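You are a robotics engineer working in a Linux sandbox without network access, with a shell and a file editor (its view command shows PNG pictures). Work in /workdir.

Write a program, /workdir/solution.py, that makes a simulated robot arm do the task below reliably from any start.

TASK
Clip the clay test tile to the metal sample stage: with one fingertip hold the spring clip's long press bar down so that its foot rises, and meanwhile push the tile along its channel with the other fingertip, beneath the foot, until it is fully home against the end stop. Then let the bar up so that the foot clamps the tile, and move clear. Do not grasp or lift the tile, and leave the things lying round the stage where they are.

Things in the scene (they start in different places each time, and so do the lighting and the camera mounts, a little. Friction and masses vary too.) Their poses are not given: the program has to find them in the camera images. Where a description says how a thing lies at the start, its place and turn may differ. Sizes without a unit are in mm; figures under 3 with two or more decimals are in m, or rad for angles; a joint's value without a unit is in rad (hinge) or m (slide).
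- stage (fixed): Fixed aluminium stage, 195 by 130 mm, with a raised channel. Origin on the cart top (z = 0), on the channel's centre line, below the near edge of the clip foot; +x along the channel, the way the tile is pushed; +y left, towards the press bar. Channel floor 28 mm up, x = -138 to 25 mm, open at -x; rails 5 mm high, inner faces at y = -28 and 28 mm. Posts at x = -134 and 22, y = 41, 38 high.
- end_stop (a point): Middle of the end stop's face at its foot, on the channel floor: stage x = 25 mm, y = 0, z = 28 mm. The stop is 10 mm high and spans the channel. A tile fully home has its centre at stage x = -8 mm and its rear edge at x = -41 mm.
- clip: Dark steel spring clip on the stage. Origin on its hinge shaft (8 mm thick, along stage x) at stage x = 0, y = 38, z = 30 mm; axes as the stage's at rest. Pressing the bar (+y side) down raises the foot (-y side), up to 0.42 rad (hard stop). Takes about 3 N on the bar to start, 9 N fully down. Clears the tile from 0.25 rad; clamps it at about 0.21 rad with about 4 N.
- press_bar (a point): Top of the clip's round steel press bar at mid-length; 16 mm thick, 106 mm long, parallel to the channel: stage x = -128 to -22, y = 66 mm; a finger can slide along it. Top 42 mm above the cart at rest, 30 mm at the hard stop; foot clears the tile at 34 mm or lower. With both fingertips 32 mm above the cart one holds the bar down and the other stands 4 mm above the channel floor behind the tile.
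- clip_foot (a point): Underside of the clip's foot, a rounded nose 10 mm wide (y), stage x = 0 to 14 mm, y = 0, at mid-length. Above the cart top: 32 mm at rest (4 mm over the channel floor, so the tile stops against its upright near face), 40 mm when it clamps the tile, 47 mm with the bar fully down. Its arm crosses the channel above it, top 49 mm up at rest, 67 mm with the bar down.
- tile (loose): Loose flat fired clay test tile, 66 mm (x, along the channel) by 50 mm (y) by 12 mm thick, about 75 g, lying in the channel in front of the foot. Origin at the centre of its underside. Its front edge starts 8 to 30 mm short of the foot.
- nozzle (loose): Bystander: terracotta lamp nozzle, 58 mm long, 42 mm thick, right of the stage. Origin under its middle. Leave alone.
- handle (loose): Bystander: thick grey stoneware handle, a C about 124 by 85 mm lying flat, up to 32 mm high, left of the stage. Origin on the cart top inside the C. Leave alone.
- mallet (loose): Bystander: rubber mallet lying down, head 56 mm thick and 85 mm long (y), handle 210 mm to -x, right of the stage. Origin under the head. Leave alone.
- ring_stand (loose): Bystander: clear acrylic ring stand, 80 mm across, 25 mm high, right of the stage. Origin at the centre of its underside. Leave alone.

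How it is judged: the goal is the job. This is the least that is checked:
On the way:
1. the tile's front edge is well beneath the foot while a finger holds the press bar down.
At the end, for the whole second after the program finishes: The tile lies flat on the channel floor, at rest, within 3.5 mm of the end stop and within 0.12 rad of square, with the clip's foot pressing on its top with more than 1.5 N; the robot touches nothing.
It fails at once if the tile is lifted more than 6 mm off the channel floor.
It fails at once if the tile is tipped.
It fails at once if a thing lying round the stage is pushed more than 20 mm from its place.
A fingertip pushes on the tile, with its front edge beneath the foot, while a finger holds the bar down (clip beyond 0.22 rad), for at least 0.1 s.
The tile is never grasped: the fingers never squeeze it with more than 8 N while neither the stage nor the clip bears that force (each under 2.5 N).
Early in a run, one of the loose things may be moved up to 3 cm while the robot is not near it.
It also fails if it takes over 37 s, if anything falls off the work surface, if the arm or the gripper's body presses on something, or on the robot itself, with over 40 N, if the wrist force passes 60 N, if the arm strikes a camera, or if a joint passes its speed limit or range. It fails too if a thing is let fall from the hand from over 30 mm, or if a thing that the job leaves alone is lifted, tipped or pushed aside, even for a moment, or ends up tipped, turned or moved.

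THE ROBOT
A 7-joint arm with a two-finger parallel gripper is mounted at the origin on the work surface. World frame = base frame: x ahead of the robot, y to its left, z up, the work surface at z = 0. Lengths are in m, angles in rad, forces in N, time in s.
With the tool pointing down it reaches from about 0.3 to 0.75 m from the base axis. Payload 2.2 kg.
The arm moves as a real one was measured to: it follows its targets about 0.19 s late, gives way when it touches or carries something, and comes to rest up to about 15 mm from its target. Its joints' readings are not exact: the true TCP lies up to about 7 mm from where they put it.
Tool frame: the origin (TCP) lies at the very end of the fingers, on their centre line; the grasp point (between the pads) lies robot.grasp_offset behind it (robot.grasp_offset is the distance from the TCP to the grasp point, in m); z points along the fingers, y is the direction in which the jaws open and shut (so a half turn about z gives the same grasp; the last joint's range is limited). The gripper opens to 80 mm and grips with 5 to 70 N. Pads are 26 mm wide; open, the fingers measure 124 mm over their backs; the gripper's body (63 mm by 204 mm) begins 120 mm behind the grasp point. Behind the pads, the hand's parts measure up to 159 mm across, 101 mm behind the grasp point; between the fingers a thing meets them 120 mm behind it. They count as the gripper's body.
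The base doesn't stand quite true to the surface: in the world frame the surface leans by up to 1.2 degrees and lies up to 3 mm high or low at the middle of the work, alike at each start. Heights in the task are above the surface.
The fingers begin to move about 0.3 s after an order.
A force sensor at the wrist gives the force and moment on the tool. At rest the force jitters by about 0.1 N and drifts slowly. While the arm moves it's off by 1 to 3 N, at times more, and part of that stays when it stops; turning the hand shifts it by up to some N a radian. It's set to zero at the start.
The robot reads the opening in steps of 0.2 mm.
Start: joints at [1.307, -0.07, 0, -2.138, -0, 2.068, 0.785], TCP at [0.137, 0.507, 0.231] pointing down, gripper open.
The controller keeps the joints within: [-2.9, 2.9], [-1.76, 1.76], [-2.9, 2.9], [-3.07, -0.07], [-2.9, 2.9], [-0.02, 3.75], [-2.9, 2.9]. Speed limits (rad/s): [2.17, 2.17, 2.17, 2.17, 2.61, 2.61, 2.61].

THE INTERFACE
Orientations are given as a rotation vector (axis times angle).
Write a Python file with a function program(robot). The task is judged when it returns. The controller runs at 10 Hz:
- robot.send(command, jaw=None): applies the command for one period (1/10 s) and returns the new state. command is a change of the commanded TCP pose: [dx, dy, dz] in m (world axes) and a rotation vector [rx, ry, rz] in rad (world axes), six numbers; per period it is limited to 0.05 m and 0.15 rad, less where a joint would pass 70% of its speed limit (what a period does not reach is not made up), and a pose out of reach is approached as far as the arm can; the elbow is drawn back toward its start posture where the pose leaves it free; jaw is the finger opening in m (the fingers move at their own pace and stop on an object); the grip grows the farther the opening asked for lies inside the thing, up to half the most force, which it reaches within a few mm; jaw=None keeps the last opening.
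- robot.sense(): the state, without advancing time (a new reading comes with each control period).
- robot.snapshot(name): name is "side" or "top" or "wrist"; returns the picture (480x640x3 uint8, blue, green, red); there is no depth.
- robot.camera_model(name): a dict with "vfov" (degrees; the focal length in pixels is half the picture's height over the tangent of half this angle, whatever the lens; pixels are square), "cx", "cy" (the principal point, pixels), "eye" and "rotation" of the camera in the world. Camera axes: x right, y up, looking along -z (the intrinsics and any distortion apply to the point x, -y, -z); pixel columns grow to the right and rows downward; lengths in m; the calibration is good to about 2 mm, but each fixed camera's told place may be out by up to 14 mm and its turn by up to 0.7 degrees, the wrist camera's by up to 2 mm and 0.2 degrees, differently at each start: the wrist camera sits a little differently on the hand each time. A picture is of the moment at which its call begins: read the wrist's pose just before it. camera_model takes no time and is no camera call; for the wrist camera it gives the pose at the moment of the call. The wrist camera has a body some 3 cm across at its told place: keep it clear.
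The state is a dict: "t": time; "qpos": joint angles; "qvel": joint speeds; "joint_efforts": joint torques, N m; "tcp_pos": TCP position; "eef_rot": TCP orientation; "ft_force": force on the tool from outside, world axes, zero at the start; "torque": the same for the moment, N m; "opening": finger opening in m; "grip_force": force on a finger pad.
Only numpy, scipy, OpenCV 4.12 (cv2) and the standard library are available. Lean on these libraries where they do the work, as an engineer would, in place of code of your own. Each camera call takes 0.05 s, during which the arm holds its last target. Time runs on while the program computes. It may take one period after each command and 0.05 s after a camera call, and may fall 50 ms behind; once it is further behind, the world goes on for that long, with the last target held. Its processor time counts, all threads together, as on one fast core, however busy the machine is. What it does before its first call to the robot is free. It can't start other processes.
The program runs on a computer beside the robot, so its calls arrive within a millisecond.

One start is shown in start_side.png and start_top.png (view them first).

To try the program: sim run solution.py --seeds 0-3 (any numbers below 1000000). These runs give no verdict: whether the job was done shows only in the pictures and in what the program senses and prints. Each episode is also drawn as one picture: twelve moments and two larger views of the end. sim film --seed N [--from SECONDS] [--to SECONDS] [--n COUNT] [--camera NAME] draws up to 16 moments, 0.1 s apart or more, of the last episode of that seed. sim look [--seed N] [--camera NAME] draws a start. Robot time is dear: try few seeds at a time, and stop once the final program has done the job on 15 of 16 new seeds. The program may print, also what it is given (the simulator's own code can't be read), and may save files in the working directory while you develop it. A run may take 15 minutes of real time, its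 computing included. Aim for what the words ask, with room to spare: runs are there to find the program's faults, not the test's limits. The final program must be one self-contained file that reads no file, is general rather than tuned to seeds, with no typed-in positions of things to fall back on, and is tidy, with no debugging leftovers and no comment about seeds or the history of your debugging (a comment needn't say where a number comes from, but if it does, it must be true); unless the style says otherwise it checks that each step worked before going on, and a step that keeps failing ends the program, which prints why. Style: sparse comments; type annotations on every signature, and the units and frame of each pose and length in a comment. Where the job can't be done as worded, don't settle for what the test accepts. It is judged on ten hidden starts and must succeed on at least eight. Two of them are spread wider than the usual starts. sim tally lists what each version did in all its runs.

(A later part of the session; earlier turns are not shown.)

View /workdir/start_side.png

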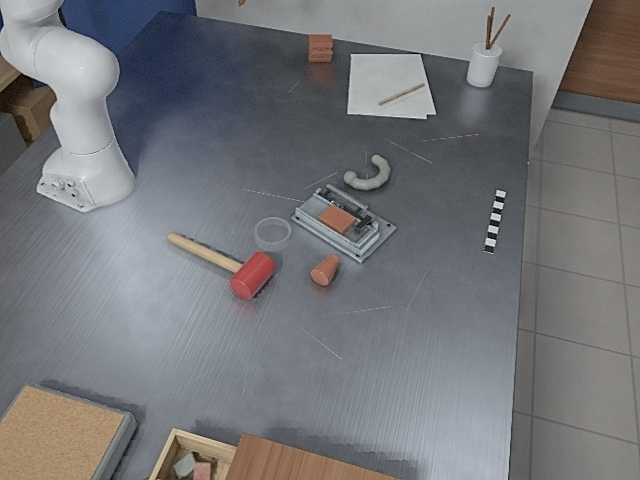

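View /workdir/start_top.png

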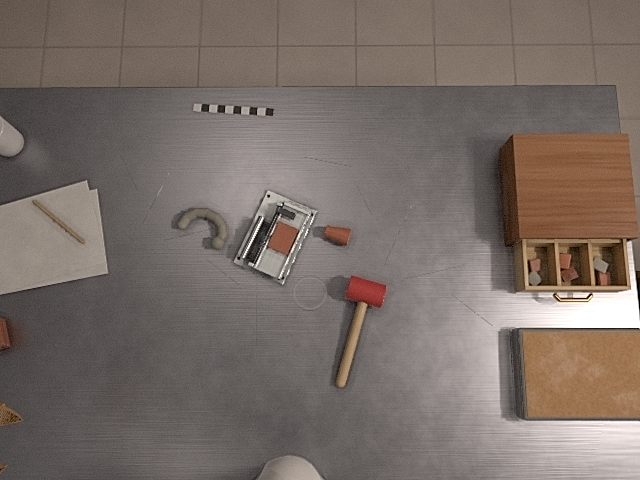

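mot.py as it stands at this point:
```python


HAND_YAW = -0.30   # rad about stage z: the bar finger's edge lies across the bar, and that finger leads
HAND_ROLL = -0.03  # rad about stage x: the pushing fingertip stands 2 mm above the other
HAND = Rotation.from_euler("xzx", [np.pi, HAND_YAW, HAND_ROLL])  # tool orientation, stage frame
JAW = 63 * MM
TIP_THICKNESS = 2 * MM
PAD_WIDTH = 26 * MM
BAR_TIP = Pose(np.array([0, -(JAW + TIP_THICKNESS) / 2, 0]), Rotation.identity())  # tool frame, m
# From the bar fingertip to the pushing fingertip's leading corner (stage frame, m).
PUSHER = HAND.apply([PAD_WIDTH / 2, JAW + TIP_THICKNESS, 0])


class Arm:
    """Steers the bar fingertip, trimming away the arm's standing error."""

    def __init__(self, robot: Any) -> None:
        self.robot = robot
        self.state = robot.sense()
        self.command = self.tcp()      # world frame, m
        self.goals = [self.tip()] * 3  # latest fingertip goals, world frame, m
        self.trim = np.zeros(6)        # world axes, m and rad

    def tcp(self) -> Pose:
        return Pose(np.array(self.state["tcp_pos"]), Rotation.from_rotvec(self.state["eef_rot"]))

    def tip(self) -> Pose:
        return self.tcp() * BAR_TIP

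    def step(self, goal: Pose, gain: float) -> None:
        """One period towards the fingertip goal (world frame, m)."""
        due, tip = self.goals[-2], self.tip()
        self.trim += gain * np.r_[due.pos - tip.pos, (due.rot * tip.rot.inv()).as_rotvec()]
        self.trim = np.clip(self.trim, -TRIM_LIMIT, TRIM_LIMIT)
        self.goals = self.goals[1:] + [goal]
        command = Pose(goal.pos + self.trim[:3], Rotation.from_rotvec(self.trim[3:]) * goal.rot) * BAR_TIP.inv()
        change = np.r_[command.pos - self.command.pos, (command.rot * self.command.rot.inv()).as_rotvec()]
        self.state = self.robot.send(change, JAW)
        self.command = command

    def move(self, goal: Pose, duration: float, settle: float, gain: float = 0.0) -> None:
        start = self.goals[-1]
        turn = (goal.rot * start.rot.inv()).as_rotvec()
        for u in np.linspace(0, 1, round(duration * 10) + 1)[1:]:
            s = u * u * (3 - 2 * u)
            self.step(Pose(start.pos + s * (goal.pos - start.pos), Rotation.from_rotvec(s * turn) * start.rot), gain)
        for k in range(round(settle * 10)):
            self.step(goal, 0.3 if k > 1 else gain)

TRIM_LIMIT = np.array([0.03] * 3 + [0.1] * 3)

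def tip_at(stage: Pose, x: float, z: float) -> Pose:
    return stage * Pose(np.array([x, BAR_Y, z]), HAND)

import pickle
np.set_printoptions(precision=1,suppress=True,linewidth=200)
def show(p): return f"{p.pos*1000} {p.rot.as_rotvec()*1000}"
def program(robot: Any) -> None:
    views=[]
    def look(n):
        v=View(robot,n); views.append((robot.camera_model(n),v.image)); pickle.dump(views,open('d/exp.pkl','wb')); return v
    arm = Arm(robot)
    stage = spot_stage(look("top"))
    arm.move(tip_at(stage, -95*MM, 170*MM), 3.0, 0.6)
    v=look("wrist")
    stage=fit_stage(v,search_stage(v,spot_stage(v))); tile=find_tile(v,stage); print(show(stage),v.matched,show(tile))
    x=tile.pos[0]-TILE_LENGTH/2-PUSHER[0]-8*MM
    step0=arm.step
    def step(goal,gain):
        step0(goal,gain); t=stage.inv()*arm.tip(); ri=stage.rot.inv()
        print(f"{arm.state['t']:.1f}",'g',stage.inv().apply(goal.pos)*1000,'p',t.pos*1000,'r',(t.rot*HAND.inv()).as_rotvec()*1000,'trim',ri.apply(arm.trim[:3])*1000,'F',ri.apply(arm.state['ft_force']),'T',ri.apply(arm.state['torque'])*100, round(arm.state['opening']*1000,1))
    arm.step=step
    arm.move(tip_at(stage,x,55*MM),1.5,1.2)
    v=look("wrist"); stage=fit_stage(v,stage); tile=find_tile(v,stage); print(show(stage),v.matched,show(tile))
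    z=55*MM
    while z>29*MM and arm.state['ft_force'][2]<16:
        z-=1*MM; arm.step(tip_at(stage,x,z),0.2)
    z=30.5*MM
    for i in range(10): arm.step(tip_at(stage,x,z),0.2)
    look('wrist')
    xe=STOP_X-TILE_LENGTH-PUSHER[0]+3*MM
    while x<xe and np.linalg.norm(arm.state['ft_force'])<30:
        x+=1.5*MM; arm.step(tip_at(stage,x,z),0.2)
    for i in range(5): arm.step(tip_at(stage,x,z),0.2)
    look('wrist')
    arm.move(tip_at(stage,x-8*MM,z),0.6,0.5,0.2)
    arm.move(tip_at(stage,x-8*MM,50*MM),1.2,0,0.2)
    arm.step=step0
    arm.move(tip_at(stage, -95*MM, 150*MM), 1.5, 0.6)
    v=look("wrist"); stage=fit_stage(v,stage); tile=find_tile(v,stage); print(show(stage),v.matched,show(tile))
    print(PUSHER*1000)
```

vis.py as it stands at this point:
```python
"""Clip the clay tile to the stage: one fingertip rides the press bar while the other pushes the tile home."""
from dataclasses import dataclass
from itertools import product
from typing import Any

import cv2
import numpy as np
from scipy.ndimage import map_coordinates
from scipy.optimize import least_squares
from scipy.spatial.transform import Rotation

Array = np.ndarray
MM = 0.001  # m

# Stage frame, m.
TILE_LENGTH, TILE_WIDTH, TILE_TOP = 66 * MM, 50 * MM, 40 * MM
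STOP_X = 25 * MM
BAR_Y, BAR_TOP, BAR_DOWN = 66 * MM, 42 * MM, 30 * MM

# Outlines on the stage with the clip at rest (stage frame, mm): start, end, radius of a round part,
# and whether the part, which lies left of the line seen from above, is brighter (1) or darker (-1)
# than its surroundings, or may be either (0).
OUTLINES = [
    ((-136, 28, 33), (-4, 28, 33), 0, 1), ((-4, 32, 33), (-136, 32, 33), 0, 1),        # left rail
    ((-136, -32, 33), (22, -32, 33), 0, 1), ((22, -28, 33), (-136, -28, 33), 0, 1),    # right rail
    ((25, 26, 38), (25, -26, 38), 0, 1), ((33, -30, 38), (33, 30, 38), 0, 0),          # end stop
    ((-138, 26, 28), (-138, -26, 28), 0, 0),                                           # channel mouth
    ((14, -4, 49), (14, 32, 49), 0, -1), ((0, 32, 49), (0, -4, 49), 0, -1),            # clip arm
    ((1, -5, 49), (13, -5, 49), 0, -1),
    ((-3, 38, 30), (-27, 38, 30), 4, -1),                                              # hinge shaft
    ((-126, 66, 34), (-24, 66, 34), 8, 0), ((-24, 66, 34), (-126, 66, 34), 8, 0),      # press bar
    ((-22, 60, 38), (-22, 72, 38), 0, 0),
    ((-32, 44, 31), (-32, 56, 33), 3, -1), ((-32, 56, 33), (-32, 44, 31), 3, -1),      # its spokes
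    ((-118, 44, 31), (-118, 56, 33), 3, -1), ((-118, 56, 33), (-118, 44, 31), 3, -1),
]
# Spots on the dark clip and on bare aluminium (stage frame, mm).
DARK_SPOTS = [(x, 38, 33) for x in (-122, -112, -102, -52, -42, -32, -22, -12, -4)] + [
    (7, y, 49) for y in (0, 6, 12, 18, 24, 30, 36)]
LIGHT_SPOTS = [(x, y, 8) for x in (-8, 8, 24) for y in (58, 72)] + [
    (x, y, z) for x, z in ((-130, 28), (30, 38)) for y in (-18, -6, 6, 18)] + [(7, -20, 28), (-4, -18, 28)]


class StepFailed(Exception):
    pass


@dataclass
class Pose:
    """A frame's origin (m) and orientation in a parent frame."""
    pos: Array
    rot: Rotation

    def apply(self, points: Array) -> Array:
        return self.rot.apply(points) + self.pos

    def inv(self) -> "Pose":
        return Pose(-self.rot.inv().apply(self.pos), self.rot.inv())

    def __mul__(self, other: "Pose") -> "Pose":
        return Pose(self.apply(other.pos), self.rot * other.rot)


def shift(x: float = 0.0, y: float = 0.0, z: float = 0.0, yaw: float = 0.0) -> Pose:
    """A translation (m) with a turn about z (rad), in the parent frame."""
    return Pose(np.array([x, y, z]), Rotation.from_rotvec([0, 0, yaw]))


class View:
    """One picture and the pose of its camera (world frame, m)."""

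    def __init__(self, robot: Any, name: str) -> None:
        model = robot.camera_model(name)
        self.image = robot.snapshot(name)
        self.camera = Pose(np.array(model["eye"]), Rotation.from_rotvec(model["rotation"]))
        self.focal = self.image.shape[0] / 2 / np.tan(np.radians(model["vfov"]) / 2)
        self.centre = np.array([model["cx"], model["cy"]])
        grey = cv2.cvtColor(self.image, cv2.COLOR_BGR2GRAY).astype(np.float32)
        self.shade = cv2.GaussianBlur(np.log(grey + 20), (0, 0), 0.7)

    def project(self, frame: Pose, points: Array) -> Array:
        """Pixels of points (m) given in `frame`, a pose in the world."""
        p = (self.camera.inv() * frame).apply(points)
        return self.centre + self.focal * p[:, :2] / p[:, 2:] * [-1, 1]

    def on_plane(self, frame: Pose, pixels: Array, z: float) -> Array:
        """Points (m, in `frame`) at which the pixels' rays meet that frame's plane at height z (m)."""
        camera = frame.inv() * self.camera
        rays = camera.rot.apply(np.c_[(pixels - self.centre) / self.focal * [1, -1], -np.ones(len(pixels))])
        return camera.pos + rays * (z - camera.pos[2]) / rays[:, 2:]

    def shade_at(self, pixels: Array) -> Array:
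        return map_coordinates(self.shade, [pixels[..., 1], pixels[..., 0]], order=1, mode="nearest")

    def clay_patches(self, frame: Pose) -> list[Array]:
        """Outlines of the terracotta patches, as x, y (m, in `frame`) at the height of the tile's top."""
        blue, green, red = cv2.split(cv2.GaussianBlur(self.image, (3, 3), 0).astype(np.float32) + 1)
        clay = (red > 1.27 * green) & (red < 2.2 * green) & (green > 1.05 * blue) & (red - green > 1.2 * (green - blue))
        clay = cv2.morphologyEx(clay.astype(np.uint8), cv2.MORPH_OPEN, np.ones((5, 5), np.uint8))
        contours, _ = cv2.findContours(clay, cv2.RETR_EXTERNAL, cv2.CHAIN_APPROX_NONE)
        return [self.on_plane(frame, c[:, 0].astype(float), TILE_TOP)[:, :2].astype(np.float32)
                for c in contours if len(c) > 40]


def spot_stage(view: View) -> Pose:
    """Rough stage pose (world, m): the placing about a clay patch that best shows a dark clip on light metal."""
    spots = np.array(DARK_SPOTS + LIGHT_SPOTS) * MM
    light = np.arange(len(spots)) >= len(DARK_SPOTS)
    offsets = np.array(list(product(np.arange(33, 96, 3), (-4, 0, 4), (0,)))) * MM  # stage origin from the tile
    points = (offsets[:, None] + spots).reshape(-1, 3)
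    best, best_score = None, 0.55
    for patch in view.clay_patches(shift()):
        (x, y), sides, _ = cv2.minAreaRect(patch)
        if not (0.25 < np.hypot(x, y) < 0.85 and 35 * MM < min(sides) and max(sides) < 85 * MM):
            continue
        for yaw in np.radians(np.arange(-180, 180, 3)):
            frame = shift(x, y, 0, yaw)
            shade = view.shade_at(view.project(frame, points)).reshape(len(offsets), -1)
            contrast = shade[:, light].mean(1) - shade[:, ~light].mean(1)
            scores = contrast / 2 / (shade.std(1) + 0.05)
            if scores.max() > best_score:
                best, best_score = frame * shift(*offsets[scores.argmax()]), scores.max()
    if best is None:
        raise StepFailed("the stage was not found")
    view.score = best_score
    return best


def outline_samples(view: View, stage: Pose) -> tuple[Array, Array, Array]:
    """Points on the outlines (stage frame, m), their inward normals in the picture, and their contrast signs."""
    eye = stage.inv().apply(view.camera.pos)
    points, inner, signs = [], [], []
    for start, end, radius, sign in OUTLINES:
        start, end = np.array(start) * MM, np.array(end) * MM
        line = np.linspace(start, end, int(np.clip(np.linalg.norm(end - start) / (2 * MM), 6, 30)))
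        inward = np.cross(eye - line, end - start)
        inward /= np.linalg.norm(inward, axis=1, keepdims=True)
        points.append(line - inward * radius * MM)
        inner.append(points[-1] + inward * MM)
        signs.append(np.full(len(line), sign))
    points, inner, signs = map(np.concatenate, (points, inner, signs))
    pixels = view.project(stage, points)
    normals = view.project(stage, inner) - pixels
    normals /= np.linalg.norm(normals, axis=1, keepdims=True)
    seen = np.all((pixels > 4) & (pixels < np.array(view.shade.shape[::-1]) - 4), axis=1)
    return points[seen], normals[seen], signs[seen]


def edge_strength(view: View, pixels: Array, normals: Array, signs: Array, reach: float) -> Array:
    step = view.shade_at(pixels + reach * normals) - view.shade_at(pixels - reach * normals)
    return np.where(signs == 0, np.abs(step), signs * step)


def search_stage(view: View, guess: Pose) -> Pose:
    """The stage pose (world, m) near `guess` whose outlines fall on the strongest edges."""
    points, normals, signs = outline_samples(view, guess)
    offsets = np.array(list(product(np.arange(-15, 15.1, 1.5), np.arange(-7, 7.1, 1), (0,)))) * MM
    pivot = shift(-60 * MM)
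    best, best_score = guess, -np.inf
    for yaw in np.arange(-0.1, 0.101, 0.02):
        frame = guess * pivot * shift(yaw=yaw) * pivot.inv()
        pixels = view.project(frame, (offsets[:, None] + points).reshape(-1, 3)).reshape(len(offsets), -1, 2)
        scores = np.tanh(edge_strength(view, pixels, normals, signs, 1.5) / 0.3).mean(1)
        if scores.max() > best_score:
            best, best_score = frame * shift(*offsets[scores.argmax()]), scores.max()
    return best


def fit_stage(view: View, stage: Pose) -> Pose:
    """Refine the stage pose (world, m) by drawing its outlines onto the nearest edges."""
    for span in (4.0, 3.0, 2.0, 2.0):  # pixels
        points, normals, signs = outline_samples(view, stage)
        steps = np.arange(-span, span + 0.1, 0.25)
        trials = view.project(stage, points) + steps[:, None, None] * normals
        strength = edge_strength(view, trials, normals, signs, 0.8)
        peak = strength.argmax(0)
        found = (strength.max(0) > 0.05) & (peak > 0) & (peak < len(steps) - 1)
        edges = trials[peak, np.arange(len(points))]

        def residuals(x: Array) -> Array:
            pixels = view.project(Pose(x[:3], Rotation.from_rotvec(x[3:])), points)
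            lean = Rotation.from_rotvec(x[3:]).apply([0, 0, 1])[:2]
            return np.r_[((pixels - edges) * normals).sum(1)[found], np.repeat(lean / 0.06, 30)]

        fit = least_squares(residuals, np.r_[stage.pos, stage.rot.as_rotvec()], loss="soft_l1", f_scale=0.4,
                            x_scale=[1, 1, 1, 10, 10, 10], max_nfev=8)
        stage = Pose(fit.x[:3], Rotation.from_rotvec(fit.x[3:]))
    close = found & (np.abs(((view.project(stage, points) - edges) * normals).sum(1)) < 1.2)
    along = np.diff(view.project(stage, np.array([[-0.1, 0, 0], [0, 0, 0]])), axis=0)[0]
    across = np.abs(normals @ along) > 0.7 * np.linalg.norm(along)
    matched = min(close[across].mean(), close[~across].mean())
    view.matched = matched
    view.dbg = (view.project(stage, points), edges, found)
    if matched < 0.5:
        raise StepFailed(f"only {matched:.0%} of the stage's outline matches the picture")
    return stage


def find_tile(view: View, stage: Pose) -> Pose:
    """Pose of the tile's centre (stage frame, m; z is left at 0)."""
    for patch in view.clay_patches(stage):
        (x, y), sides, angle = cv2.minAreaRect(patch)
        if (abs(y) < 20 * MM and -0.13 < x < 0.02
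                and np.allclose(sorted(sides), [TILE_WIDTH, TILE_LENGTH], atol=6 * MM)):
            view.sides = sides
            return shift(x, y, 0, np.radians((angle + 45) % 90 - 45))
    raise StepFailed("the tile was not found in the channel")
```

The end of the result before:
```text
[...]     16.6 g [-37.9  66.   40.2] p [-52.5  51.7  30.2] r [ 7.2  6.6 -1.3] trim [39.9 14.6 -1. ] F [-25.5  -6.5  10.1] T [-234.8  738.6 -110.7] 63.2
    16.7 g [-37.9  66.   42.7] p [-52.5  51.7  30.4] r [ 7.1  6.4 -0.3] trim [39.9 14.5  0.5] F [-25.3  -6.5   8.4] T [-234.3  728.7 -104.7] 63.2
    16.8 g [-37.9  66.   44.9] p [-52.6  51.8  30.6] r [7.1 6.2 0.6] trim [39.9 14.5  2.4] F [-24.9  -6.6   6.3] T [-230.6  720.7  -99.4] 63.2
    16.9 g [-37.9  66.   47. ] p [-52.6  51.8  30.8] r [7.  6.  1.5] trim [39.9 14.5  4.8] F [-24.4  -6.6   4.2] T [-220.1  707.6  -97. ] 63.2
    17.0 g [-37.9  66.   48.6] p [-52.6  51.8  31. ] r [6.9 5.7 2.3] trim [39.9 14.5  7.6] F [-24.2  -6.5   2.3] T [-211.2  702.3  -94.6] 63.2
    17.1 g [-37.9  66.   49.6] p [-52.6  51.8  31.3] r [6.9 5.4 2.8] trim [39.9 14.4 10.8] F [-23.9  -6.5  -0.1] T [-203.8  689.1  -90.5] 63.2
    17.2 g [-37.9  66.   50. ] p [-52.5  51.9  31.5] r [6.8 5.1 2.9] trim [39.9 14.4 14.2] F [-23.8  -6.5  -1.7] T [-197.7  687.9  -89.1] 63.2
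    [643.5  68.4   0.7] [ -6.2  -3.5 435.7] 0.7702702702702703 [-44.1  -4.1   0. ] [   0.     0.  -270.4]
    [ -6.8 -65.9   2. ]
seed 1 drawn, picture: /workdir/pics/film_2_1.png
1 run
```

```bash
cd /workdir; python3 -c "
import pickle,cv2,numpy as np
V=pickle.load(open('d/exp.pkl','rb'))
I=[cv2.resize(v[1][:400,120:500],None,fx=1.7,fy=1.7,interpolation=cv2.INTER_CUBIC) for v in V]
cv2.imwrite('m.png',np.vstack([np.hstack(I[:3]),np.hstack(I[3:6])]))"; sim film --seed 1 --from 11.5 --to 18.5 --n 16 --camera wrist
```

View /workdir/m.png

```text
picture: /workdir/pics/part_0_1.png
```

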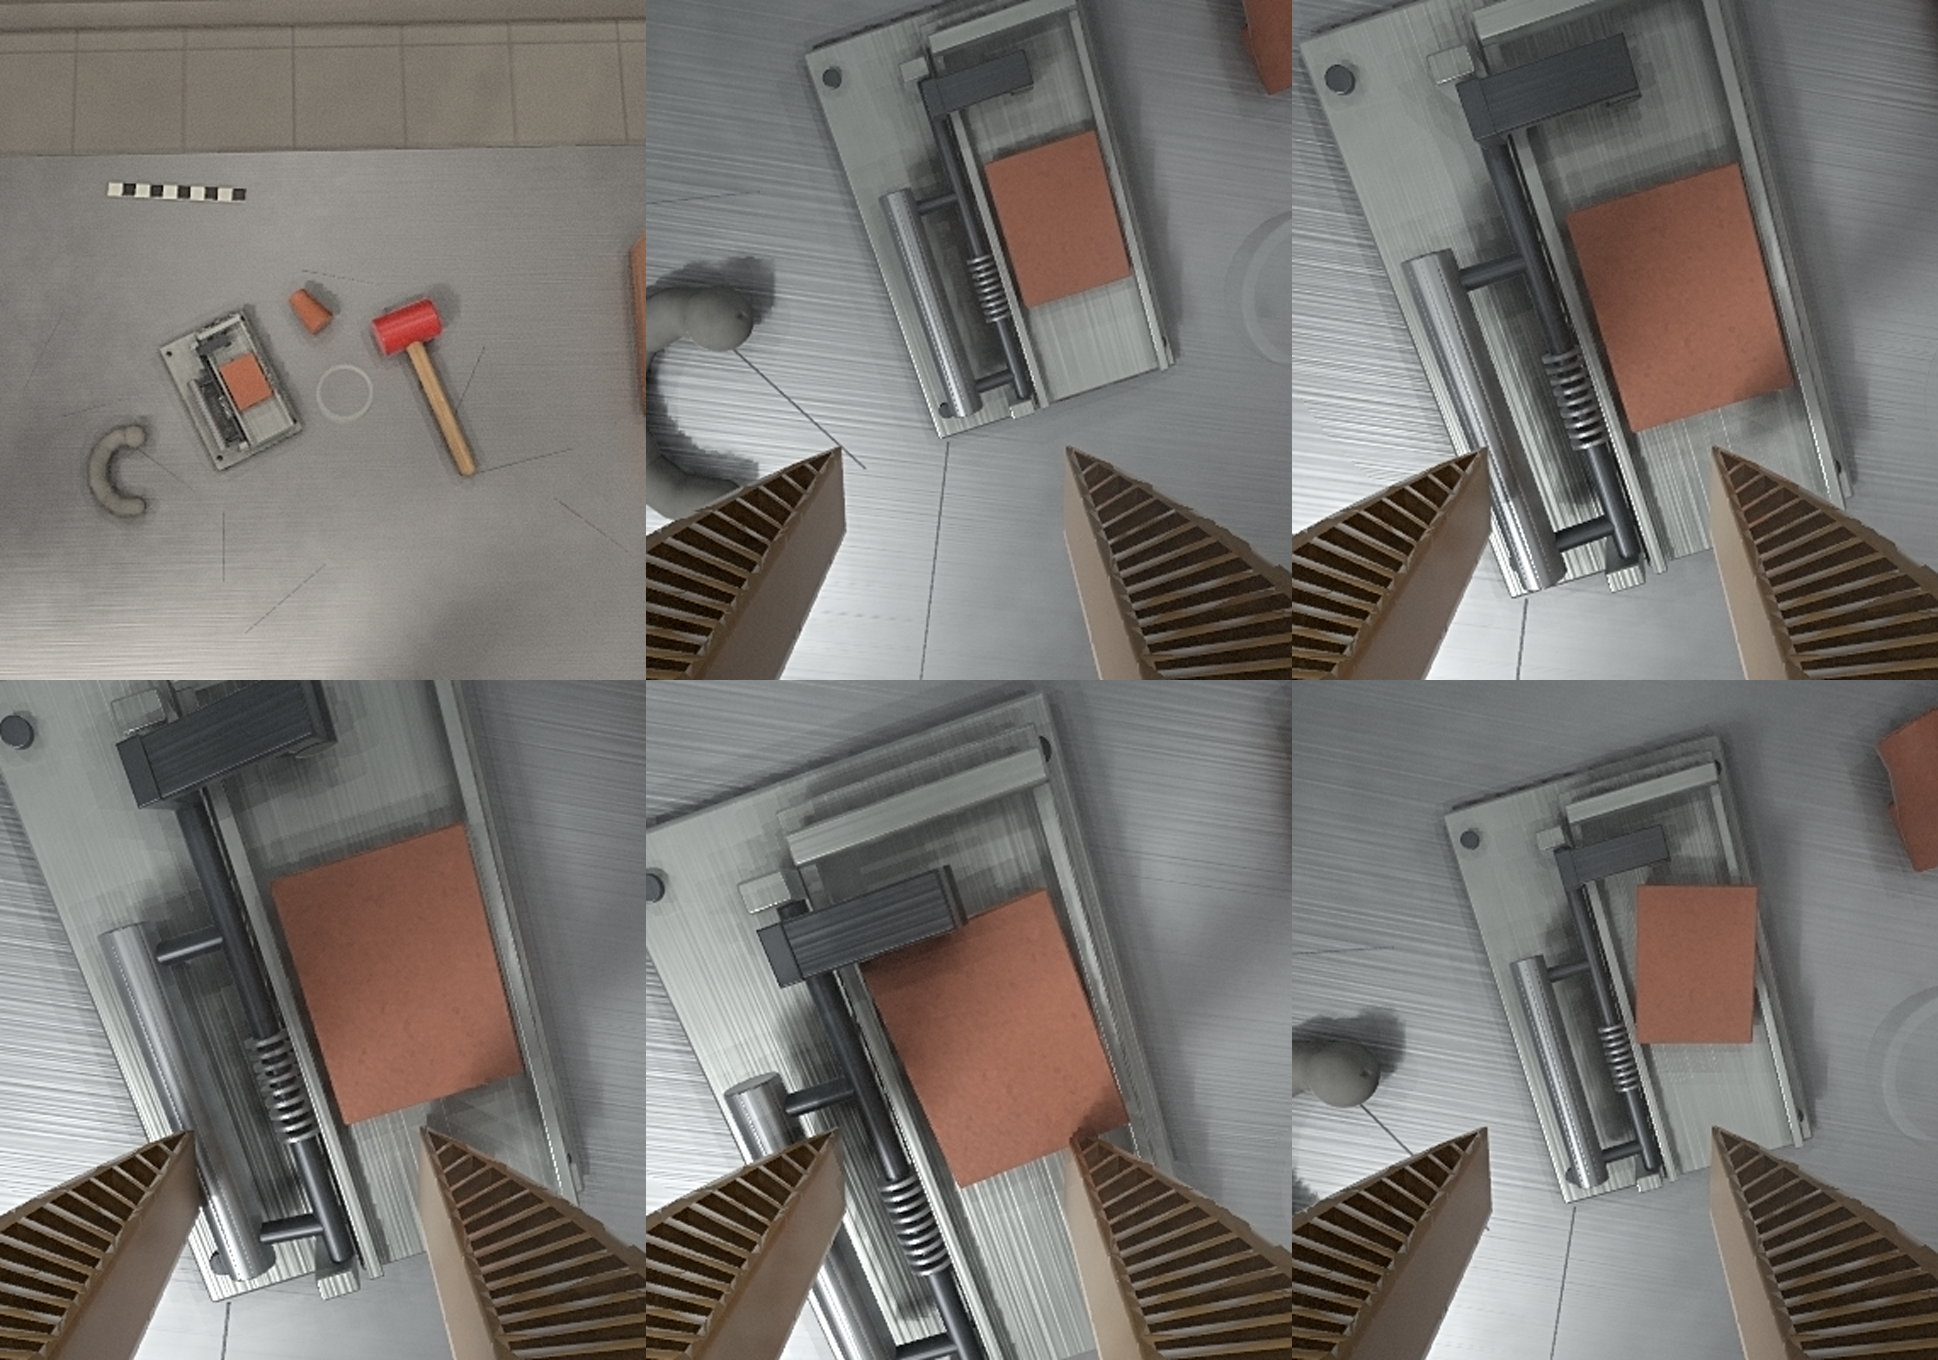

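```bash
cd /workdir; cat > mot.py <<'E'


class Arm:
    """Moves the hand by the pose of the bar fingertip."""

    def __init__(self, robot: Any) -> None:
        self.robot = robot
        self.state = robot.sense()
        self.target = self.tip()  # commanded fingertip pose, world frame, m

    def tip(self) -> Pose:
        """Measured fingertip pose (world frame, m)."""
        return Pose(np.array(self.state["tcp_pos"]), Rotation.from_rotvec(self.state["eef_rot"])) * BAR_TIP

    def step(self, target: Pose) -> None:
        """Command a fingertip pose (world frame, m) for one period."""
        old, new = self.target * BAR_TIP.inv(), target * BAR_TIP.inv()
        self.state = self.robot.send(np.r_[new.pos - old.pos, (new.rot * old.rot.inv()).as_rotvec()], JAW)
        self.target = target

    def move(self, goal: Pose) -> None:
        """Move in a straight line to a fingertip pose (world frame, m) and let the arm catch up."""
        start = self.target
        travel, turn = goal.pos - start.pos, (goal.rot * start.rot.inv()).as_rotvec()
        duration = 0.7 + max(np.linalg.norm(travel) / 0.3, np.linalg.norm(turn) / 0.8)
        for u in np.linspace(0, 1, round(duration / PERIOD) + 1)[1:]:
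            s = u * u * (3 - 2 * u)
            self.step(Pose(start.pos + s * travel, Rotation.from_rotvec(s * turn) * start.rot))
        for _ in range(4):
            self.step(goal)

    def settle(self, goal: Pose) -> None:
        """Work off the error that joint friction leaves at `goal` (world frame, m)."""
        trim = np.zeros(6)
        for _ in range(12):
            tip = self.tip()
            error = np.r_[goal.pos - tip.pos, (goal.rot * tip.rot.inv()).as_rotvec()]
            trim += 0.35 * error - 0.12 * trim
            self.step(Pose(goal.pos + trim[:3], Rotation.from_rotvec(trim[3:]) * goal.rot))


def tip_pose(stage: Pose, x: float, y: float, z: float) -> Pose:
    """World pose of the bar fingertip at x, y, z (stage frame, m), with the hand in its working attitude."""
    return stage * Pose(np.array([x, y, z]), HAND)


class BarRide:
    """Contact phase. The arm is a soft spring, so targets beyond the fingertip act as forces. Stage frame, m and N."""

    def __init__(self, arm: Arm, stage: Pose) -> None:
        self.arm, self.stage = arm, stage
        self.target = stage.inv().apply(arm.target.pos)
        self.force_zero = np.array(arm.state["ft_force"])

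    def tip(self) -> Array:
        return self.stage.inv().apply(self.arm.tip().pos)

    def force(self) -> Array:
        return self.stage.rot.inv().apply(self.arm.state["ft_force"] - self.force_zero)

    def step(self, dx: float, dz: float | None = None) -> None:
        """Shift the target (m), steering onto the bar's crest; without dz, keep the bar pressed."""
        off_crest = self.tip()[1] - BAR_Y
        if dz is None:
            dz = np.clip((self.force()[2] - PRESS_FORCE) * 0.3 * MM, -1.5 * MM, 1.5 * MM)
        steer = np.clip(-STEER_GAIN * off_crest, -10 * MM, 10 * MM)
        self.target += [dx, 0.6 * (BAR_Y + steer - self.target[1]), dz]
        self.arm.step(tip_pose(self.stage, *self.target))


import pickle
np.set_printoptions(precision=1,suppress=True,linewidth=200)
def show(p): return f"{p.pos*1000} {p.rot.as_rotvec()*1000}"
def program(robot: Any) -> None:
    views=[]
    def look(n):
        v=View(robot,n); views.append((robot.camera_model(n),v.image)); pickle.dump(views,open('d/exp.pkl','wb')); return v
    arm = Arm(robot)
    stage = spot_stage(look("top"))
    arm.move(tip_pose(stage, -70*MM, BAR_Y, 160*MM))
    v=look("wrist")
    stage=fit_stage(v,search_stage(v,spot_stage(v))); tile=find_tile(v,stage); print(show(stage),v.matched,show(tile))
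    x=tile.pos[0]-TILE_LENGTH/2-PUSHER[0]-10*MM
    g=tip_pose(stage,x,BAR_Y,55*MM)
    arm.move(g)
    step0=arm.step
    def step(goal):
        step0(goal); t=stage.inv()*arm.tip(); ri=stage.rot.inv()
        print(f"{arm.state['t']:.1f}",'c',stage.inv().apply(goal.pos)*1000,'p',t.pos*1000,'r',np.round((t.rot*HAND.inv()).as_rotvec()*1000),'F',ri.apply(arm.state['ft_force']))
    arm.step=step
    print(x)
    arm.settle(g)
    v=look("wrist"); s2=fit_stage(v,stage); tile=find_tile(v,s2); print(show(stage.inv()*s2),v.matched,show(tile))
    b=BarRide(arm,stage)
    for i in range(40):
        b.step(0,-2*MM)
        if b.force()[2]>PRESS_FORCE-1: break
    for i in range(5): b.step(0)
    look('wrist')
    for i in range(80):
        b.step(1.5*MM)
        if b.force()[0]<-15 or abs(b.tip()[1]-BAR_Y)>7*MM: break
    look('wrist')
    xe=b.tip()[0]
    for i in range(30):
        b.step(-3*MM)
        if b.tip()[0]<xe-1.5*MM: break
    for i in range(4): b.step((xe-5*MM-b.target[0])/(4-i))
    while b.target[2]<55*MM: b.step(0,2.5*MM)
    arm.step=step0
    arm.move(tip_pose(stage, -70*MM, BAR_Y, 160*MM))
    v=look("wrist"); stage=fit_stage(v,stage); tile=find_tile(v,stage); print(show(stage),v.matched,show(tile))
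    print(PUSHER*1000)
E
python3 - <<'E'
s=open('vis.py').read()
s=s.replace("""
# Outlines on""","""
PERIOD = 0.1  # s
# Tool orientation in the stage frame: pointing down, yawed so that the bar fingertip's edge lies across
# the bar's crest, and rolled so that the pushing fingertip stands 2 mm higher.
HAND = Rotation.from_euler("xzx", [np.pi, -0.36, -0.035])
JAW, TIP_THICKNESS, PAD_WIDTH = 61 * MM, 2 * MM, 26 * MM
# From the bar fingertip to the pushing fingertip's leading corner (stage frame, m).
PUSHER = HAND.apply([PAD_WIDTH / 2, JAW + TIP_THICKNESS, 0])
PRESS_FORCE = 10.0  # N
STEER_GAIN = 2.0

# Outlines on""")
s=s.replace("""

class View:""","""

BAR_TIP = shift(y=-(JAW + TIP_THICKNESS) / 2)  # the fingertip that rides the bar, tool frame


class View:""")
open('vis.py','w').write(s)
E
cat vis.py mot.py > exp.py; sim run exp.py --seeds 1
```

```text
seed 1: ran (22.46 s, 0.26 s of it while the program computed)
  peaks (forces smoothed over 0.04 s; joint_speed as a share of its limit): {'wrist_N': 19.48, 'joint_speed': 0.21}
  printed:
    [643.7  68.9   0.4] [ -1.6  -8.2 436.2] 0.7837837837837838 [-55.6   0.5   0. ] [ 0.   0.  -9.9]
    -0.08861270858390069
    5.1 c [-88.3  67.1  55.2] p [-89.3  63.3  54.4] r [-9. 18. -6.] F [-1.5  0.8  0.3]
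    5.2 c [-88.1  67.9  55.4] p [-88.4  63.5  54.5] r [-8. 15. -5.] F [-1.4  0.4  0.3]
    5.3 c [-88.2  68.5  55.5] p [-87.2  63.6  54.7] r [-8. 11. -4.] F [-1.   1.1 -0.4]
    5.4 c [-88.8  69.1  55.6] p [-86.4  63.7  54.5] r [-7.  7. -2.] F [-1.3  0.4  0.2]
    5.5 c [-89.5  69.5  55.7] p [-86.3  63.9  54. ] r [-5.  5. -0.] F [-1.3  0.6  0.2]
    5.6 c [-90.2  69.8  56. ] p [-86.7  64.2  53.3] r [-4.  4.  0.] F [-0.8  0.4  0.3]
    5.7 c [-90.7  70.   56.5] p [-87.2  64.6  52.7] r [-2.  4. -0.] F [-1.3  0.7  0.1]
    5.8 c [-91.   70.   57.1] p [-87.5  64.9  52.4] r [-1.  4. -0.] F [-1.4  0.9  0.1]
    5.9 c [-91.1  69.9  57.7] p [-87.4  65.2  52.4] r [ 0.  4. -0.] F [-1.3  0.5  0.1]
    6.0 c [-91.2  69.7  58.3] p [-87.3  65.4  52.6] r [ 1.  4. -0.] F [-1.5  0.7 -0.1]
    6.1 c [-91.4  69.5  58.8] p [-87.   65.6  53. ] r [ 2.  3. -0.] F [-1.3  0.4  0.3]
    6.2 c [-91.6  69.2  59. ] p [-86.6  65.7  53.6] r [ 2.  1. -0.] F [-1.   0.7 -0.1]
    [-0.6 -0.   0.6] [-6.1  9.6 -0.9] 0.6018518518518519 [-55.8  -0.1   0. ] [ 0.   0.  -6.1]
    6.3 c [-91.6  67.6  57. ] p [-86.2  65.8  54.4] r [ 3. -0. -1.] F [-1.3  0.7  0.1]
    6.4 c [-91.6  66.9  55. ] p [-86.2  65.8  54.4] r [ 4. -1. -1.] F [-1.4  0.8  0.2]
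    6.5 c [-91.6  66.5  53. ] p [-86.2  66.   54.4] r [ 4. -1. -1.] F [-1.3  0.7  0. ]
    6.6 c [-91.6  66.3  51. ] p [-86.4  66.   54.2] r [ 5. -0. -1.] F [-1.2  0.8 -0.1]
    6.7 c [-91.6  66.1  49. ] p [-87.2  66.   53.7] r [ 6.  1. -2.] F [-1.9  0.4  0.7]
    6.8 c [-91.6  66.1  47. ] p [-88.2  66.1  52.7] r [ 7.  3. -3.] F [-1.1  0.9 -0.3]
    6.9 c [-91.6  65.9  45. ] p [-89.1  66.3  51.3] r [ 9.  5. -3.] F [-1.5  0.8 -0.1]
    7.0 c [-91.6  65.5  43. ] p [-90.   66.6  49.6] r [10.  8. -4.] F [-1.5  0.7  0.1]
    7.1 c [-91.6  65.1  41. ] p [-90.5  66.6  47.6] r [11. 10. -4.] F [-1.2  1.3  0.5]
    7.2 c [-91.6  64.9  39. ] p [-90.6  66.3  45.6] r [11. 10. -4.] F [-1.5  0.7 -0.2]
    7.3 c [-91.6  65.2  37. ] p [-90.4  66.1  43.8] r [11.  9. -4.] F [-2.1  1.1  3.1]
    7.4 c [-91.6  65.6  35. ] p [-90.3  66.4  43.6] r [11.  9. -3.] F [-2.3  0.7  3.3]
    7.5 c [-91.6  65.4  33. ] p [-90.3  66.4  43.3] r [11.  9. -3.] F [-2.5  0.9  3.7]
    7.6 c [-91.6  65.3  31. ] p [-90.3  66.6  42.5] r [12.  8. -2.] F [-2.4  1.3  3.5]
    7.7 c [-91.6  65.   29. ] p [-90.3  67.   41.1] r [12.  8. -2.] F [-2.2  1.3  4.3]
    7.8 c [-91.6  64.4  27. ] p [-90.2  67.3  39.6] r [12.  8. -1.] F [-2.5  2.   5.2]
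    7.9 c [-91.6  63.8  25. ] p [-90.2  67.6  38.2] r [13.  8. -1.] F [-2.8  1.9  5.4]
    8.0 c [-91.6  63.2  23. ] p [-90.2  67.7  36.8] r [13.  8. -1.] F [-2.8  2.6  6. ]
    8.1 c [-91.6  62.8  21. ] p [-90.2  67.9  35.5] r [14.  8. -1.] F [-2.8  2.8  6.3]
    8.2 c [-91.6  62.5  19. ] p [-90.2  68.   34.1] r [14.  8. -1.] F [-2.8  3.3  6.1]
    8.3 c [-91.6  62.1  17. ] p [-90.1  68.2  32.7] r [15.  8. -1.] F [-3.3  3.6  7.1]
    8.4 c [-91.6  61.9  15. ] p [-90.1  68.3  31.3] r [15.  8. -1.] F [-3.   3.1  7.4]
    8.5 c [-91.6  61.6  13. ] p [-90.1  68.3  29.8] r [15.  7. -1.] F [-3.2  3.3  7.5]
    8.6 c [-91.6  61.5  11. ] p [-90.   68.3  29. ] r [15.  7. -1.] F [-4.7  4.2 11.8]
    8.7 c [-91.6  61.4  11.6] p [-90.   68.3  29. ] r [15.  7. -0.] F [-4.6  4.  11.9]
    8.8 c [-91.6  61.4  12.1] p [-90.   68.3  29. ] r [16.  7. -0.] F [-4.5  4.2 12.2]
    8.9 c [-91.6  61.4  12.8] p [-90.1  68.3  29. ] r [16.  7.  0.] F [-4.7  4.2 12.2]
    9.0 c [-91.6  61.4  13.5] p [-90.1  68.3  28.9] r [16.  7.  1.] F [-4.7  4.2 12.3]
    9.1 c [-91.6  61.4  14.2] p [-90.1  68.3  28.9] r [16.  7.  1.] F [-4.7  4.1 12.5]
    9.3 c [-90.1  61.4  15. ] p [-90.1  68.3  28.9] r [16.  7.  2.] F [-4.6  4.2 12.7]
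    9.4 c [-88.6  61.4  15.8] p [-90.1  68.3  28.9] r [16.  7.  2.] F [-4.8  4.  12.5]
    9.5 c [-87.1  61.4  16.6] p [-90.   68.3  29. ] r [16.  7.  3.] F [-5.   3.9 11.6]
    9.6 c [-85.6  61.3  17.1] p [-89.9  68.3  29.1] r [15.  7.  3.] F [-5.1  3.8 11.3]
    9.7 c [-84.1  61.3  17.5] p [-89.8  68.3  29.2] r [15.  7.  4.] F [-5.7  3.6 10.6]
    9.8 c [-82.6  61.3  17.7] p [-89.6  68.3  29.3] r [15.  6.  4.] F [-5.5  3.5  9.7]
    9.9 c [-81.1  61.3  17.7] p [-89.3  68.4  29.4] r [15.  6.  5.] F [-5.3  3.2  8.3]
    10.0 c [-79.6  61.3  17.2] p [-88.9  68.4  29.5] r [15.  6.  6.] F [-5.8  3.3  7.8]
    10.1 c [-78.1  61.2  16.5] p [-88.5  68.5  29.3] r [14.  6.  7.] F [-6.6  3.4  9.3]
    10.2 c [-76.6  61.1  16.3] p [-88.2  68.5  29.2] r [14.  6.  8.] F [-7.6  3.5 10.1]
    10.3 c [-75.1  61.1  16.4] p [-87.9  68.4  29.2] r [14.  6.  9.] F [-8.   3.5 10.4]
    10.4 c [-73.6  61.1  16.5] p [-87.5  68.4  29.1] r [14.  5.  9.] F [-8.7  3.7 10.9]
    10.5 c [-72.1  61.1  16.8] p [-87.1  68.5  29.1] r [13.  6. 10.] F [-9.3  3.8 11. ]
    10.6 c [-70.6  61.1  17.1] p [-86.8  68.5  29.1] r [14.  7. 11.] F [-9.2  3.6  9.9]
    10.7 c [-69.1  61.1  17.1] p [-85.   68.6  29.2] r [13.  5. 12.] F [-8.5  3.8  9.3]
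    10.8 c [-67.6  61.   17. ] p [-82.9  68.7  29. ] r [13.  4. 13.] F [-8.9  4.2 10. ]
    10.9 c [-66.1  60.7  17. ] p [-81.6  68.8  29.1] r [14.  5. 14.] F [-8.7  4.4 10.2]
    11.0 c [-64.6  60.6  17.1] p [-80.1  68.9  29.1] r [14.  5. 14.] F [-8.8  4.2 10.7]
    11.1 c [-63.1  60.4  17.3] p [-79.1  68.9  29. ] r [14.  6. 14.] F [-9.3  4.5 10.3]
    11.2 c [-61.6  60.3  17.4] p [-78.4  69.   29. ] r [15.  8. 14.] F [-9.7  4.1 10.3]
    11.3 c [-60.1  60.1  17.5] p [-77.5  69.   29.1] r [15.  9. 14.] F [-9.   4.3  9.7]
    11.4 c [-58.6  60.1  17.5] p [-75.9  69.1  29. ] r [15.  9. 14.] F [-9.   4.4 10.3]
    11.5 c [-57.1  59.9  17.6] p [-74.6  69.2  29. ] r [15. 10. 14.] F [-9.2  4.3  9.5]
    11.6 c [-55.6  59.7  17.4] p [-73.2  69.3  29. ] r [16. 10. 14.] F [-9.7  4.4 10.2]
    11.7 c [-54.1  59.5  17.5] p [-72.3  69.4  29. ] r [16. 12. 14.] F [-10.1   4.3  10.1]
    11.8 c [-52.6  59.3  17.5] p [-68.8  69.2  29.7] r [15.  8. 14.] F [-6.1  3.2  7.6]
    11.9 c [-51.1  59.4  16.8] p [-65.8  68.9  28.9] r [15.  7. 15.] F [-9.5  4.7 11.4]
    12.0 c [-49.6  59.9  17.3] p [-65.6  68.9  29. ] r [16. 10. 14.] F [-9.1  4.2  9.8]
    12.1 c [-48.1  60.1  17.3] p [-64.5  68.8  29. ] r [16.  9. 14.] F [-9.   4.2  9.9]
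    12.2 c [-46.6  60.3  17.2] p [-63.5  68.8  29. ] r [16.  9. 14.] F [-9.   4.3  9.6]
    12.3 c [-45.1  60.3  17.2] p [-61.9  68.8  29. ] r [16.  9. 14.] F [-8.7  4.7  9.6]
    12.4 c [-43.6  60.3  17.1] p [-60.4  68.9  29. ] r [16.  9. 14.] F [-9.1  4.2  9.8]
    12.5 c [-42.1  60.3  17. ] p [-58.8  68.9  29. ] r [16.  8. 14.] F [-9.1  4.4 10. ]
    12.6 c [-40.6  60.2  17. ] p [-57.5  69.   29. ] r [16.  9. 14.] F [-8.9  4.3 10.1]
    12.7 c [-39.1  60.1  17.1] p [-56.1  69.   29. ] r [16.  9. 14.] F [-9.2  4.4 10.2]
    12.8 c [-37.6  60.   17.2] p [-54.8  69.1  29. ] r [16.  9. 14.] F [-9.6  4.6 10.4]
    12.9 c [-36.1  59.9  17.3] p [-53.3  69.1  29. ] r [17.  9. 14.] F [-8.9  4.5  9.5]
    13.0 c [-34.6  59.8  17.2] p [-52.   69.2  29. ] r [17. 10. 14.] F [-8.7  4.7  9.9]
    13.1 c [-33.1  59.7  17.2] p [-50.5  69.2  28.9] r [17. 10. 14.] F [-9.3  4.8  9.8]
    13.2 c [-31.6  59.7  17.1] p [-49.3  69.2  28.9] r [17. 11. 14.] F [-9.4  4.9  9.8]
    13.3 c [-30.1  59.6  17.1] p [-47.9  69.3  28.9] r [18. 11. 14.] F [-8.8  5.   9.6]
    13.4 c [-28.6  59.5  17. ] p [-46.7  69.3  28.9] r [18. 12. 14.] F [-9.   4.8  9.8]
    13.5 c [-27.1  59.5  16.9] p [-45.3  69.3  28.9] r [18. 12. 15.] F [-9.3  4.6 10. ]
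    13.6 c [-25.6  59.4  17. ] p [-44.1  69.4  28.9] r [18. 13. 15.] F [-9.6  4.8 10. ]
    13.7 c [-24.1  59.3  17. ] p [-42.7  69.4  28.9] r [19. 13. 15.] F [-9.3  4.7  9.6]
    13.8 c [-22.6  59.3  16.9] p [-41.3  69.4  28.9] r [19. 13. 15.] F [-9.5  4.9  9.9]
    13.9 c [-21.1  59.2  16.9] p [-40.   69.5  28.9] r [19. 14. 15.] F [-9.5  5.1  9.3]
    14.0 c [-19.6  59.1  16.7] p [-38.8  69.5  28.9] r [19. 14. 15.] F [-9.7  5.6  9.8]
    14.1 c [-18.1  59.1  16.6] p [-37.5  69.5  28.8] r [20. 15. 15.] F [-9.7  5.1 10.1]
    14.2 c [-16.6  59.   16.7] p [-36.3  69.5  28.9] r [20. 15. 15.] F [-9.6  5.4 10.4]
    14.3 c [-15.1  59.   16.8] p [-34.6  69.6  29. ] r [20. 15. 15.] F [-5.3  3.2  8.5]
    14.4 c [-13.6  58.9  16.4] p [-30.2  69.3  29.5] r [19. 13. 10.] F [-10.4   3.8   9.7]
    14.5 c [-12.1  59.1  16.3] p [-29.9  69.1  29.3] r [20. 15.  5.] F [-10.1   5.9   9.4]
    14.6 c [-10.6  59.5  16.2] p [-29.8  69.1  29.2] r [20. 16.  4.] F [-10.8   5.7  11. ]
    14.7 c [-9.1 59.6 16.5] p [-29.7  69.1  29.2] r [21. 18.  3.] F [-11.1   5.4  10.9]
    14.8 c [-7.6 59.7 16.8] p [-29.6  69.1  29.3] r [21. 20.  2.] F [-11.1   5.3  10.6]
    14.9 c [-6.1 59.7 17. ] p [-29.5  69.1  29.3] r [22. 23.  1.] F [-11.9   5.3  11. ]
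    15.0 c [-4.6 59.8 17.3] p [-29.4  69.1  29.3] r [23. 26. -0.] F [-12.6   5.3  10.9]
    15.1 c [-3.1 59.8 17.6] p [-29.3  69.1  29.4] r [23. 29. -1.] F [-12.8   5.3  11. ]
    15.2 c [-1.6 59.8 17.9] p [-29.2  69.   29.4] r [24. 32. -2.] F [-13.5   5.2  11.1]
    15.3 c [-0.1 59.9 18.2] p [-29.1  69.   29.4] r [25. 35. -3.] F [-13.8   5.3  10.8]
    15.4 c [ 1.4 59.9 18.5] p [-29.   69.   29.5] r [26. 38. -4.] F [-14.3   5.   11. ]
    15.5 c [ 2.9 60.  18.8] p [-28.9  69.   29.5] r [26. 41. -5.] F [-14.7   5.   10.9]
    15.6 c [ 4.4 60.  19.1] p [-28.8  69.   29.5] r [27. 44. -6.] F [-15.3   5.   11.1]
    15.7 c [ 5.9 60.  19.4] p [-28.7  68.9  29.5] r [28. 46. -7.] F [-15.8   5.2  11. ]
    15.8 c [ 7.4 60.1 19.8] p [-28.6  68.9  29.6] r [29. 49. -7.] F [-16.1   5.4  10.8]
    15.9 c [ 4.4 60.2 20. ] p [-28.4  68.8  29.6] r [30. 54. -9.] F [-16.6   5.   11.3]
    16.0 c [ 1.4 60.3 20.4] p [-28.5  68.8  29.6] r [30. 54. -9.] F [-16.5   4.9  11.3]
    16.1 c [-1.6 60.3 20.8] p [-28.5  68.8  29.6] r [30. 54. -9.] F [-16.7   4.8  11.3]
    16.2 c [-4.6 60.3 21.3] p [-28.5  68.9  29.5] r [30. 54. -9.] F [-16.3   4.8  11.5]
    16.3 c [-7.6 60.3 21.7] p [-28.6  68.9  29.5] r [30. 54. -9.] F [-15.4   4.7  12.1]
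    16.4 c [-10.6  60.3  22.4] p [-28.7  68.9  29.4] r [30. 54. -9.] F [-14.5   4.4  12.4]
    16.5 c [-13.6  60.2  23.1] p [-28.9  68.9  29.5] r [30. 55. -9.] F [-12.4   3.8  10.4]
    16.6 c [-16.6  60.2  23.3] p [-29.1  69.   29.6] r [30. 55. -9.] F [-10.5   3.7   9.3]
    16.7 c [-19.6  60.1  23.1] p [-29.2  68.9  29.5] r [29. 53. -9.] F [-9.9  4.   9.4]
    16.8 c [-22.6  60.1  22.9] p [-29.3  68.9  29.5] r [28. 48. -9.] F [-8.8  4.1  9.2]
    16.9 c [-25.6  60.1  22.7] p [-29.4  68.9  29.5] r [27. 43. -9.] F [-7.6  3.8  8.7]
    17.0 c [-28.6  60.1  22.3] p [-29.5  68.9  29.4] r [26. 37. -9.] F [-6.7  3.9  8.7]
    17.1 c [-31.6  60.1  21.9] p [-29.6  68.9  29.4] r [24. 31. -9.] F [-5.7  4.1  8.3]
    17.2 c [-34.6  60.1  21.5] p [-29.7  69.   29.3] r [23. 25. -9.] F [-4.7  4.5  7.9]
    17.3 c [-37.6  60.1  20.9] p [-29.8  69.   29.3] r [21. 19. -9.] F [-3.5  4.   7.7]
    17.4 c [-40.6  60.1  20.2] p [-29.9  69.   29.2] r [20. 13. -9.] F [-2.9  4.1  7.5]
    17.5 c [-43.6  60.1  19.5] p [-30.   69.   29.1] r [18.  7. -9.] F [-1.6  4.2  7.5]
    17.6 c [-46.6  60.1  18.7] p [-30.2  69.   29.1] r [17.  1. -9.] F [-1.   4.6  7.8]
    17.7 c [-43.3  60.1  18.1] p [-30.5  69.1  29. ] r [15. -4. -9.] F [1.4 7.3 7.4]
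    17.8 c [-40.1  59.9  17.3] p [-30.4  69.4  29.1] r [15. -7. -8.] F [-0.3  5.1  7.9]
    17.9 c [-36.8  59.4  16.7] p [-30.4  69.4  29.1] r [15. -7. -8.] F [-0.2  5.   7.7]
    18.0 c [-33.6  59.2  16.1] p [-30.3  69.4  29.1] r [15. -7. -8.] F [-0.5  5.1  7.6]
    18.1 c [-33.6  59.2  18.6] p [-30.2  69.4  29.2] r [15. -7. -8.] F [-1.2  5.1  7.1]
    18.2 c [-33.6  59.1  21.1] p [-30.1  69.4  29.2] r [15. -7. -8.] F [-1.7  5.2  6.7]
    18.3 c [-33.6  59.2  23.6] p [-30.   69.4  29.3] r [15. -7. -8.] F [-2.2  5.2  6.7]
    18.4 c [-33.6  59.2  26.1] p [-30.   69.4  29.4] r [15. -7. -8.] F [-2.7  5.2  6.6]
    18.5 c [-33.6  59.2  28.6] p [-29.9  69.3  29.5] r [15. -8. -8.] F [-3.3  5.5  6.3]
    18.6 c [-33.6  59.3  31.1] p [-29.7  69.3  30. ] r [14. -8. -8.] F [-4.1  5.6  5.9]
    18.7 c [-33.6  59.4  33.6] p [-29.5  69.2  30.9] r [14. -9. -8.] F [-3.7  3.8  3. ]
    18.8 c [-33.6  59.5  36.1] p [-29.4  68.6  32.4] r [14. -9. -8.] F [-3.8  3.5  5.1]
    18.9 c [-33.6  60.4  38.6] p [-29.4  68.1  34.4] r [ 14. -10.  -9.] F [-3.5  3.   3.1]
    19.0 c [-33.6  61.3  41.1] p [-29.2  67.9  35.5] r [ 13. -11.  -9.] F [-3.2  3.   3.2]
    19.1 c [-33.6  61.8  43.6] p [-29.   67.8  36.6] r [ 13. -11.  -9.] F [-3.   2.4  1.6]
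    19.2 c [-33.6  62.2  46.1] p [-29.   67.6  37.6] r [ 12. -12.  -8.] F [-2.5  1.6  0.4]
    19.3 c [-33.6  62.6  48.6] p [-29.   67.1  38.2] r [ 11. -12.  -7.] F [-1.9  1.  -0.3]
    19.4 c [-33.6  63.3  51.1] p [-28.9  66.4  39.2] r [ 10. -12.  -7.] F [-1.8  0.5 -0.6]
    19.5 c [-33.6  64.5  53.6] p [-28.   65.6  41.2] r [  8. -14.  -7.] F [-1.1  0.7 -0.1]
    19.6 c [-33.6  65.9  56.1] p [-26.8  65.2  44.3] r [  7. -17.  -6.] F [-1.5  0.5  0. ]
    [643.8  68.5  -0.5] [-10.   -3.  436.2] 0.5743243243243243 [-7.8 -3.   0. ] [ 0.   0.  -7.7]
    [-10.  -63.5   2.2]
seed 1 drawn, picture: /workdir/pics/film_3_1.png
1 run
```

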